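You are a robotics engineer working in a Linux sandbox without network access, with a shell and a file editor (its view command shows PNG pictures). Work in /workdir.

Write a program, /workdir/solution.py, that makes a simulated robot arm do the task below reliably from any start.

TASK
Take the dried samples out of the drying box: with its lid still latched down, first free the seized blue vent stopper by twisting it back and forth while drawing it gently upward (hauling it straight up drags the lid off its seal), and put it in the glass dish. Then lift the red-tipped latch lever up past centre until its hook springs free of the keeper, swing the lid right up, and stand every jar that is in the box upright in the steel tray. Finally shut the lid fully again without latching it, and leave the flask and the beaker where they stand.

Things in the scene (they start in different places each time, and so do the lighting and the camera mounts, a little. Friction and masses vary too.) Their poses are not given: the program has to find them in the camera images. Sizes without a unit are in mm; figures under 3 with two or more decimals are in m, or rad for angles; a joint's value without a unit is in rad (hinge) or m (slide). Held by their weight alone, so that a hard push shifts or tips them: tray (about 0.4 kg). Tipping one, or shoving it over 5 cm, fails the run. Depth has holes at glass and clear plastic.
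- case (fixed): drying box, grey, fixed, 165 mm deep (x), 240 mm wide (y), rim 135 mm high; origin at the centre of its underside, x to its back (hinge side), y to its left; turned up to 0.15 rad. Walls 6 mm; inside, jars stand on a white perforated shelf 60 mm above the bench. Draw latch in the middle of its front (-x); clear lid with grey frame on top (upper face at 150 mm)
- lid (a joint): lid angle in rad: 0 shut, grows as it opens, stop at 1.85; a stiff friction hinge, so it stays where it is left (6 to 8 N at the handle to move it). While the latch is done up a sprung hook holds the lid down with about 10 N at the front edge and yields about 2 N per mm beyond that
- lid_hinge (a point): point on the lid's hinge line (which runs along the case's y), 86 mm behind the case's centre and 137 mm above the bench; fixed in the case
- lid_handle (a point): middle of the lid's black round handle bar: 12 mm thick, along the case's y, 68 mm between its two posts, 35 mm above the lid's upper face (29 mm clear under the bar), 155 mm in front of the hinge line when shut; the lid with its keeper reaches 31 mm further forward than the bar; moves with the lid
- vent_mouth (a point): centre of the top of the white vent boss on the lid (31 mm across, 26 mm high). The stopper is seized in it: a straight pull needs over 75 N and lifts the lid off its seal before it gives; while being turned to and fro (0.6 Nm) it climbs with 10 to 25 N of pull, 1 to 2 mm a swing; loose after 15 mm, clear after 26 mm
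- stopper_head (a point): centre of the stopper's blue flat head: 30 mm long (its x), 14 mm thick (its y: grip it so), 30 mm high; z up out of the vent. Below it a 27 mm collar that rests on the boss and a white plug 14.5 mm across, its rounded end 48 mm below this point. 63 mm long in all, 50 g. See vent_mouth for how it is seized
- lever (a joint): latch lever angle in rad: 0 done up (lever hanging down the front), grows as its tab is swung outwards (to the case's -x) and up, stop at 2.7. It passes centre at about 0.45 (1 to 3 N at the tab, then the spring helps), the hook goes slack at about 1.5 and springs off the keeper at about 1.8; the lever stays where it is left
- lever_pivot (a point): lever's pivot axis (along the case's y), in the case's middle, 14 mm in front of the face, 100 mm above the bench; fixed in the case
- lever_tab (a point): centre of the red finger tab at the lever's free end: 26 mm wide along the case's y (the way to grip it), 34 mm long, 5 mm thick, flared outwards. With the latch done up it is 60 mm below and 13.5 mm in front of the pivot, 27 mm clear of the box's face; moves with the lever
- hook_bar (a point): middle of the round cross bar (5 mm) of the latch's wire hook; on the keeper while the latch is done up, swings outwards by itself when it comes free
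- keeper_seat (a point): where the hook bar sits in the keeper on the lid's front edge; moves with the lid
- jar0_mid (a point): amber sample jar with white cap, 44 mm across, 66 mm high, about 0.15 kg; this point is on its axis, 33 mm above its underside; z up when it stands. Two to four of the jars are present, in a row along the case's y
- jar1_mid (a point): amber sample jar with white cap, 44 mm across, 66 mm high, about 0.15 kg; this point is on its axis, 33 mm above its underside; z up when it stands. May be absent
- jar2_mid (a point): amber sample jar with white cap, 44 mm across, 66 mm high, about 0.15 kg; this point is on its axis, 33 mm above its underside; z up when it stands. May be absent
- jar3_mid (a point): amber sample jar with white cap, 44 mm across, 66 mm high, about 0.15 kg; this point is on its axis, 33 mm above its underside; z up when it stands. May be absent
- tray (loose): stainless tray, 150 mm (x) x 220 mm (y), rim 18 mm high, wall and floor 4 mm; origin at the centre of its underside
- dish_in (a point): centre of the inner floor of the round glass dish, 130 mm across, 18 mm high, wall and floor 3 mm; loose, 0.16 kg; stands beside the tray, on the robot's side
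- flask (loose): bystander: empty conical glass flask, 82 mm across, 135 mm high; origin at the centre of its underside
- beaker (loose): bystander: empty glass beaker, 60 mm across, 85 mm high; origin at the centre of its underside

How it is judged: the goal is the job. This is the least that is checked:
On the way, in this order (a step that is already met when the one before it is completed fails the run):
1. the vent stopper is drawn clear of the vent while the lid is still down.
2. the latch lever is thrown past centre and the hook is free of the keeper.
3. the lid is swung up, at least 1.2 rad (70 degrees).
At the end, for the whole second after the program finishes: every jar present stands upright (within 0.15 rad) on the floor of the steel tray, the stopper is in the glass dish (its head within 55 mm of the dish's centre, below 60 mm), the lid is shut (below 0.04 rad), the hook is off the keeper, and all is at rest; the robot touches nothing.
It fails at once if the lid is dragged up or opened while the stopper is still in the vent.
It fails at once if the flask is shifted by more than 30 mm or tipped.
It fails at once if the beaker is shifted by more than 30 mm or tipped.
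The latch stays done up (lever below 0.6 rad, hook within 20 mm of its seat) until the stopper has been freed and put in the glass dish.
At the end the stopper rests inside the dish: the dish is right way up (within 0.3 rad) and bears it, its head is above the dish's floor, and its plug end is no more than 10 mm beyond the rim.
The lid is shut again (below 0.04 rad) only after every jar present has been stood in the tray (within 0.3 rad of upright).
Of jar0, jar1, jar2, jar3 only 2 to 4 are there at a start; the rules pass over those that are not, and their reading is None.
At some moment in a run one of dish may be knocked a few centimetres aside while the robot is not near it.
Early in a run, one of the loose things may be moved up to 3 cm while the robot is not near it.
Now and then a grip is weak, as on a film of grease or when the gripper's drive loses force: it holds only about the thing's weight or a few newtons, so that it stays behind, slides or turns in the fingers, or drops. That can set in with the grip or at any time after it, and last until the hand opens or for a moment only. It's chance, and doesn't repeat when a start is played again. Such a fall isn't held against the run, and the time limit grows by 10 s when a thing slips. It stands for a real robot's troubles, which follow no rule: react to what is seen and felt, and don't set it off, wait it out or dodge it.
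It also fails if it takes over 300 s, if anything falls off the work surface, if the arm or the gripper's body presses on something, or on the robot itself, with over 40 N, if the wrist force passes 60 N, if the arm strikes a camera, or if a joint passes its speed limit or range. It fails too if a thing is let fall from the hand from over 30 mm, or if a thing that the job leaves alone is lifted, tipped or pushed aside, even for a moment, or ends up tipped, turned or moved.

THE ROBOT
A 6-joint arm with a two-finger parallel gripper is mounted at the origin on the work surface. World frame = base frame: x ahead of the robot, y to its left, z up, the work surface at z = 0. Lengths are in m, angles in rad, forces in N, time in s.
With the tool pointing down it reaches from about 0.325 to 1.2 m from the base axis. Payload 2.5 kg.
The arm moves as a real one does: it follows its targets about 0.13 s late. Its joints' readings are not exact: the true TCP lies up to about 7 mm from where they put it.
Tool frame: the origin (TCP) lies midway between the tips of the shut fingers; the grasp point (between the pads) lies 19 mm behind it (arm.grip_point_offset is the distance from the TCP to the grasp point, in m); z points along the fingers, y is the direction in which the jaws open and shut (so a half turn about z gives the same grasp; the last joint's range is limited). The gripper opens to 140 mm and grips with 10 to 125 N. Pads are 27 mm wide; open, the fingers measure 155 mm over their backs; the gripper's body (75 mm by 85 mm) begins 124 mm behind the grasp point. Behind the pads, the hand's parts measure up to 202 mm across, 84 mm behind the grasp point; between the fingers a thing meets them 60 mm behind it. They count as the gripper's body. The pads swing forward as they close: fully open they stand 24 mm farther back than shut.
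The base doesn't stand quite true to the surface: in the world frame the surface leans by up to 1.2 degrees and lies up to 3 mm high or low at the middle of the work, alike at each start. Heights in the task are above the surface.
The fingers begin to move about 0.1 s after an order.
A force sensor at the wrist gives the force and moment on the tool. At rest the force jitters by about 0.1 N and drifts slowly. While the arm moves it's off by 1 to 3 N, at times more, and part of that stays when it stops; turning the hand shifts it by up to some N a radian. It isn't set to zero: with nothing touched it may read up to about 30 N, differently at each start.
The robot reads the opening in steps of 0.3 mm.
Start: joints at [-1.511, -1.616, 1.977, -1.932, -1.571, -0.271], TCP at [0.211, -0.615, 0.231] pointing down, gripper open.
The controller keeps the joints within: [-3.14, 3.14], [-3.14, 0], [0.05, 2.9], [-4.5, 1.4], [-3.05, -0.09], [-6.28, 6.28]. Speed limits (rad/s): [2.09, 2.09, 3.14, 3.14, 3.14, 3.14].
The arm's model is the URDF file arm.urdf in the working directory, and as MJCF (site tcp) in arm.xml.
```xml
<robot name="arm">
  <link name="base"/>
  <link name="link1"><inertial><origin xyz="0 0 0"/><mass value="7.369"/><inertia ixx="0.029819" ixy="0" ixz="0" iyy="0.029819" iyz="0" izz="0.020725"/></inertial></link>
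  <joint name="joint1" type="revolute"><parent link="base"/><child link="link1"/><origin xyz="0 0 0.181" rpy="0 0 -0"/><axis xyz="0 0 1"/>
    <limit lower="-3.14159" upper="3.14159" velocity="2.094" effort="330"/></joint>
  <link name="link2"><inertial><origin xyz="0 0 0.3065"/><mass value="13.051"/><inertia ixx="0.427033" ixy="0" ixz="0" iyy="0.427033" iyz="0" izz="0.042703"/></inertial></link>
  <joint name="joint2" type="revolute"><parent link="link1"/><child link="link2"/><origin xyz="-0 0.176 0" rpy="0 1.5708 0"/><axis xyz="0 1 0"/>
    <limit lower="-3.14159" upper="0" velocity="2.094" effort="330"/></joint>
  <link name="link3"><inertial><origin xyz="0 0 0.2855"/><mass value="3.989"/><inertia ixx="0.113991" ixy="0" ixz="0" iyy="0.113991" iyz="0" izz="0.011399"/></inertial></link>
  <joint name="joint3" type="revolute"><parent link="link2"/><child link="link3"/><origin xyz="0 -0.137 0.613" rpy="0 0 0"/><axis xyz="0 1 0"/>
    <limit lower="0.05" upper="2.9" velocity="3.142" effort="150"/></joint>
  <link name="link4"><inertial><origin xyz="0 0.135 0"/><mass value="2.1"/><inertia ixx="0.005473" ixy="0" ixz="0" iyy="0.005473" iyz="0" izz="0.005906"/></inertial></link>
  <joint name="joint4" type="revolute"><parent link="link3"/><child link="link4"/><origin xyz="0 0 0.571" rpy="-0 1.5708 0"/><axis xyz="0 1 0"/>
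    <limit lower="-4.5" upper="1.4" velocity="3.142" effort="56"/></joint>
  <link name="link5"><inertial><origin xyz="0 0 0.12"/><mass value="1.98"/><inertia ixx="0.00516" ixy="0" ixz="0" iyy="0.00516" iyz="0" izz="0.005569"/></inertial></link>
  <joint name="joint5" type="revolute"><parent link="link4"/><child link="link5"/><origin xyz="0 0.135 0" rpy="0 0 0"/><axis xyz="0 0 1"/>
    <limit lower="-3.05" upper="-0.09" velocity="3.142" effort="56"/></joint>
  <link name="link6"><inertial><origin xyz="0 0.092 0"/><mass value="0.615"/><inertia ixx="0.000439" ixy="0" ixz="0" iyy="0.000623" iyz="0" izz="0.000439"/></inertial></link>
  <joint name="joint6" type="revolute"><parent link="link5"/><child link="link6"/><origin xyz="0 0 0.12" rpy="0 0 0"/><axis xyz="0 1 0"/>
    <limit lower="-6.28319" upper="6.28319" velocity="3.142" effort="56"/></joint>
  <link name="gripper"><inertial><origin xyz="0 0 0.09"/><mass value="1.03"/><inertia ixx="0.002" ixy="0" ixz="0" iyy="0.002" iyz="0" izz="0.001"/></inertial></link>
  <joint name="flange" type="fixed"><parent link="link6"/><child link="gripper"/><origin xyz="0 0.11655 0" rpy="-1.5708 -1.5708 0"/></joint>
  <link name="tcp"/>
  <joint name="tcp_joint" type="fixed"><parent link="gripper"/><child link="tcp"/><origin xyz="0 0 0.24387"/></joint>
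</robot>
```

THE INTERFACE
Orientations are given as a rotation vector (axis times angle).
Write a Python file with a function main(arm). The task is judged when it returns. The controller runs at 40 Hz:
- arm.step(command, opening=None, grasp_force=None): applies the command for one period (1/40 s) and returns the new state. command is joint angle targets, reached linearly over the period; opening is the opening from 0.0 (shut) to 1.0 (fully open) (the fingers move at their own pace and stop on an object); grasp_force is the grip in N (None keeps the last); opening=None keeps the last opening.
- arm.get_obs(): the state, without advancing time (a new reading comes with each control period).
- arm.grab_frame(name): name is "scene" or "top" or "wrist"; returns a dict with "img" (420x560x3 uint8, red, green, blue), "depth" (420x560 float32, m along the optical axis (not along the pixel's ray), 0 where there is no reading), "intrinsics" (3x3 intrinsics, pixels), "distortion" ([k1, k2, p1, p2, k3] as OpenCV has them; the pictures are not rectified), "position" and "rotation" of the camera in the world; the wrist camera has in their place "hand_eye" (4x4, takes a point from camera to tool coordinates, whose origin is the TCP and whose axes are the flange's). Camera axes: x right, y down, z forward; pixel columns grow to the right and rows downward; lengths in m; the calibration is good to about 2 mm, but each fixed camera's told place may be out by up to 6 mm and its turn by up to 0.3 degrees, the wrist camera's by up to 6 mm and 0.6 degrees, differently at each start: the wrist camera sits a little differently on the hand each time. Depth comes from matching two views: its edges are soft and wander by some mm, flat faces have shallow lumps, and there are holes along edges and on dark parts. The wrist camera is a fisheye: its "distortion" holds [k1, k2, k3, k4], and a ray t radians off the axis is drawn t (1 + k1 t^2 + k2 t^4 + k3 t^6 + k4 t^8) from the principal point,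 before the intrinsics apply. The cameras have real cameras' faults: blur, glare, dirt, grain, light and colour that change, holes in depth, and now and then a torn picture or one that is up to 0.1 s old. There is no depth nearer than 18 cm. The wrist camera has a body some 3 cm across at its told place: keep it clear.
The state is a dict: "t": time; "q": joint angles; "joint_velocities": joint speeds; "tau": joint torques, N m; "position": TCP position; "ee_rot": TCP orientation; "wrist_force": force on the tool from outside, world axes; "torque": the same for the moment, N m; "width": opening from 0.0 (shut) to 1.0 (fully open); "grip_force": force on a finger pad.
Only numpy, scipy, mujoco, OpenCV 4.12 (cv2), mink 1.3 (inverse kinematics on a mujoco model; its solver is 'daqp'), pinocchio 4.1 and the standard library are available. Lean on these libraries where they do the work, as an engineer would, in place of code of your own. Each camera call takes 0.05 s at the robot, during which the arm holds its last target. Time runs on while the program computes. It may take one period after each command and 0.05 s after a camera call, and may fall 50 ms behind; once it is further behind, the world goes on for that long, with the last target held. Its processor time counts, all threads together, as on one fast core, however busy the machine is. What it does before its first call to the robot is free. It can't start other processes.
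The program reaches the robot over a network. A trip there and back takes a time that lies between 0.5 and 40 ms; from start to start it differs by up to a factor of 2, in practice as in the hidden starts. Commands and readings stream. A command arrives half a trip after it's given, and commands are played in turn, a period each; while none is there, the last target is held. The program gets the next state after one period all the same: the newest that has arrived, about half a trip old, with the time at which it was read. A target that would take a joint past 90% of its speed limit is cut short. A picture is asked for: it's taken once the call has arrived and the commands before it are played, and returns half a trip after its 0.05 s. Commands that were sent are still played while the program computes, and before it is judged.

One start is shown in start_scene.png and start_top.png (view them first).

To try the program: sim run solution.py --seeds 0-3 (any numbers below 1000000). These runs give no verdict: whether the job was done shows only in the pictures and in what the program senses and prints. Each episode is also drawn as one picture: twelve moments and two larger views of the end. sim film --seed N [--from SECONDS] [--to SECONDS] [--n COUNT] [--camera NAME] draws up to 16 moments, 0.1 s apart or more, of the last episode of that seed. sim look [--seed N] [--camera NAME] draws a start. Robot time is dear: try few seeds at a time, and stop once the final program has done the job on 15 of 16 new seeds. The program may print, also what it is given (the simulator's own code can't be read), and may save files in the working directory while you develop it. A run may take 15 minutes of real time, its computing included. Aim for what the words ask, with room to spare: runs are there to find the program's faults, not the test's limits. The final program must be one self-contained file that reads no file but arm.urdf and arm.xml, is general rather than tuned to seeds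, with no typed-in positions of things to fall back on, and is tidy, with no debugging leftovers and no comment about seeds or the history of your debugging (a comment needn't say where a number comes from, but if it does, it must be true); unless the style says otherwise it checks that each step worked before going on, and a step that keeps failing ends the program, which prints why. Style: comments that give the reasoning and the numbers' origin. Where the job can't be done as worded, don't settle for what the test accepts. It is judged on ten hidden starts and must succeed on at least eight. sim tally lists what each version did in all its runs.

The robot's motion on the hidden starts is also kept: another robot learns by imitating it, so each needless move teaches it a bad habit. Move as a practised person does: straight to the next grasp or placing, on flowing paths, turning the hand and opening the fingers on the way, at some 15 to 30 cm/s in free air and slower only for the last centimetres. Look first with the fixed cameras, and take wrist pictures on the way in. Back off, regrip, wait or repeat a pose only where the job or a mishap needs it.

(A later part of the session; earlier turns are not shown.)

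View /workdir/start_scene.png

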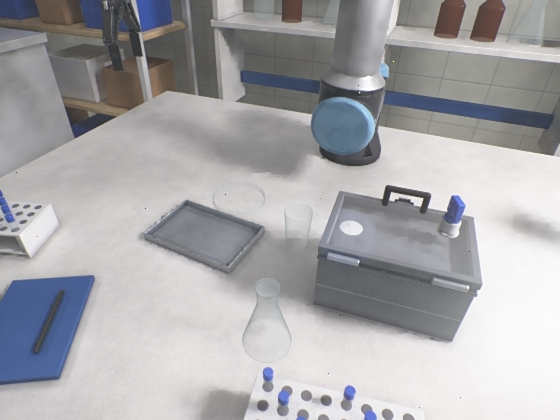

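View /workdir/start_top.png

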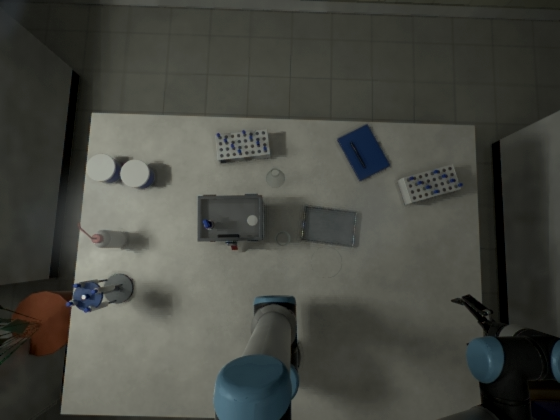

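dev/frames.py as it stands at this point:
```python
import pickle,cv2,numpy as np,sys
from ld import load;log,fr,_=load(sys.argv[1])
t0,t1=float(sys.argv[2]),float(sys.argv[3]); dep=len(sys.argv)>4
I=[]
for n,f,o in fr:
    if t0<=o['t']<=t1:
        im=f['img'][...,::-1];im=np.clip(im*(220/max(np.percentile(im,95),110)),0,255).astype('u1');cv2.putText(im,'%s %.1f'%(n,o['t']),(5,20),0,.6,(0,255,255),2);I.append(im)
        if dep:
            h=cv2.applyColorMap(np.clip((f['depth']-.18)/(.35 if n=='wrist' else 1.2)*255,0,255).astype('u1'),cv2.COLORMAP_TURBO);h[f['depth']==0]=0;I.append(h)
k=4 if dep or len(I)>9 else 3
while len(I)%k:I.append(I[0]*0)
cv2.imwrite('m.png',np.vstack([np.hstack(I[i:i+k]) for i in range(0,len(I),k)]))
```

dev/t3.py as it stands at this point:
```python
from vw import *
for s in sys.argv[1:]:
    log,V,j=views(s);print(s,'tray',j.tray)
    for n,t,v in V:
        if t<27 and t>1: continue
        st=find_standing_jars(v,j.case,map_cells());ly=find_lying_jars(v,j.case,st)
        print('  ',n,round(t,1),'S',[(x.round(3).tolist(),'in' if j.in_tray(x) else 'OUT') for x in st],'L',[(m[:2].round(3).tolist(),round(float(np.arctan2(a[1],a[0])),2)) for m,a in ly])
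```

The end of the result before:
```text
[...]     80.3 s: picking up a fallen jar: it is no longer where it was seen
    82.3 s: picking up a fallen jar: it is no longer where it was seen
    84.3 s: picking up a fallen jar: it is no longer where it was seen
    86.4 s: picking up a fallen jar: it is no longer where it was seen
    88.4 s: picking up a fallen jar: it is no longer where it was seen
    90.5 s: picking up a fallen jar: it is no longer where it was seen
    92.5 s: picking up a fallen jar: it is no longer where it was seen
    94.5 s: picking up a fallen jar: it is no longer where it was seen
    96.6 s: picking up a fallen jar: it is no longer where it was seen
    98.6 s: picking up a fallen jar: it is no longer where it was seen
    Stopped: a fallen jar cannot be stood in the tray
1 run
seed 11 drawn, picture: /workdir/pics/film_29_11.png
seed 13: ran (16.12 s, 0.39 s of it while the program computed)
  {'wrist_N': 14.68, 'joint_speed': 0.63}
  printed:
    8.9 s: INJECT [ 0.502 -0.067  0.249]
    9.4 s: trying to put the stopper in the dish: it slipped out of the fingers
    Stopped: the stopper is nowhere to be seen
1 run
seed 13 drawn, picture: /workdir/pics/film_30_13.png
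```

```bash
cd /workdir; sed -i 's/st=find_standing_jars(v,j.case,map_cells());/st=[x for x in find_standing_jars(v,j.case,map_cells()) if j.from_clutter(x)>.022];/' dev/t3.py; python dev/t3.py 11 | cut -c1-200 | head -24;python dev/t3.py 12 | cut -c1-200 | head -24; python dev/frames.py 13 9 17; cp m.png m0.png;  python dev/frames.py 12 53 73; cp m.png m1.png; python dev/frames.py 11 43 81
```

View /workdir/m0.png

View /workdir/m1.png

View /workdir/m.png

```text
11 tray [ 0.5324 -0.1814 -0.0669]
   top 0.1 S [] L []
   scene 0.1 S [] L []
   wrist 0.2 S [] L []
   wrist 29.3 S [] L []
   scene 47.4 S [([0.55, -0.249], 'in')] L []
   scene 47.4 S [([0.553, -0.243], 'in')] L []
   top 47.5 S [([0.544, -0.243], 'in')] L []
   wrist 50.3 S [([0.547, -0.249], 'in')] L []
   wrist 52.2 S [] L []
   wrist 54.6 S [([0.547, -0.24], 'in')] L []
   scene 77.9 S [([0.556, -0.24], 'in')] L [([0.534, -0.149], 0.22)]
   scene 77.9 S [([0.556, -0.24], 'in')] L [([0.534, -0.149], 0.24)]
   scene 78.0 S [([0.556, -0.24], 'in')] L [([0.534, -0.149], 0.25)]
   top 78.0 S [] L []
   wrist 80.3 S [([0.547, -0.252], 'in')] L [([0.555, -0.15], 0.17)]
   scene 81.2 S [([0.556, -0.243], 'in')] L [([0.534, -0.149], 0.25)]
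   scene 81.2 S [([0.556, -0.24], 'in')] L [([0.534, -0.149], 0.23)]
   scene 81.3 S [([0.547, -0.249], 'in')] L [([0.534, -0.149], 0.22)]
   top 81.3 S [] L [([0.552, -0.144], 0.34)]
   wrist 82.3 S [([0.55, -0.252], 'in')] L [([0.555, -0.15], 0.18)]
   scene 83.2 S [([0.55, -0.249], 'in')] L [([0.534, -0.149], 0.26)]
   scene 83.2 S [([0.556, -0.24], 'in')] L [([0.534, -0.149], 0.21)]
   scene 83.3 S [([0.547, -0.249], 'in')] L [([0.534, -0.149], 0.23)]
12 tray [ 0.5352  0.2186 -0.0791]
   top 0.1 S [] L []
   scene 0.1 S [] L []
   wrist 0.2 S [] L []
   wrist 27.7 S [] L []
   scene 31.7 S [] L []
   scene 31.7 S [] L []
   top 31.8 S [] L []
   wrist 34.2 S [] L []
   wrist 36.1 S [] L []
   wrist 38.9 S [] L []
   scene 55.0 S [([0.568, 0.285], 'in')] L [([0.616, -0.017], 0.2)]
   scene 55.1 S [([0.568, 0.285], 'in')] L [([0.615, -0.017], 0.18)]
   scene 55.1 S [([0.565, 0.285], 'in')] L [([0.615, -0.017], 0.2)]
   top 55.2 S [([0.565, 0.285], 'in')] L [([0.633, -0.013], 0.18)]
   wrist 57.4 S [([0.565, 0.282], 'in')] L [([0.632, -0.014], 0.11)]
   scene 69.4 S [([0.568, 0.285], 'in')] L [([0.532, 0.19], 0.18)]
   scene 69.5 S [([0.565, 0.285], 'in')] L [([0.532, 0.19], 0.18)]
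   scene 69.5 S [([0.568, 0.285], 'in')] L [([0.532, 0.19], 0.2)]
   top 69.6 S [] L []
   wrist 72.7 S [([0.562, 0.285], 'in')] L [([0.556, 0.194], 0.14)]
   scene 73.5 S [([0.565, 0.285], 'in')] L [([0.533, 0.19], 0.18)]
   scene 73.6 S [([0.568, 0.285], 'in')] L [([0.532, 0.19], 0.2)]
   scene 73.7 S [([0.568, 0.285], 'in')] L [([0.533, 0.19], 0.2)]
```

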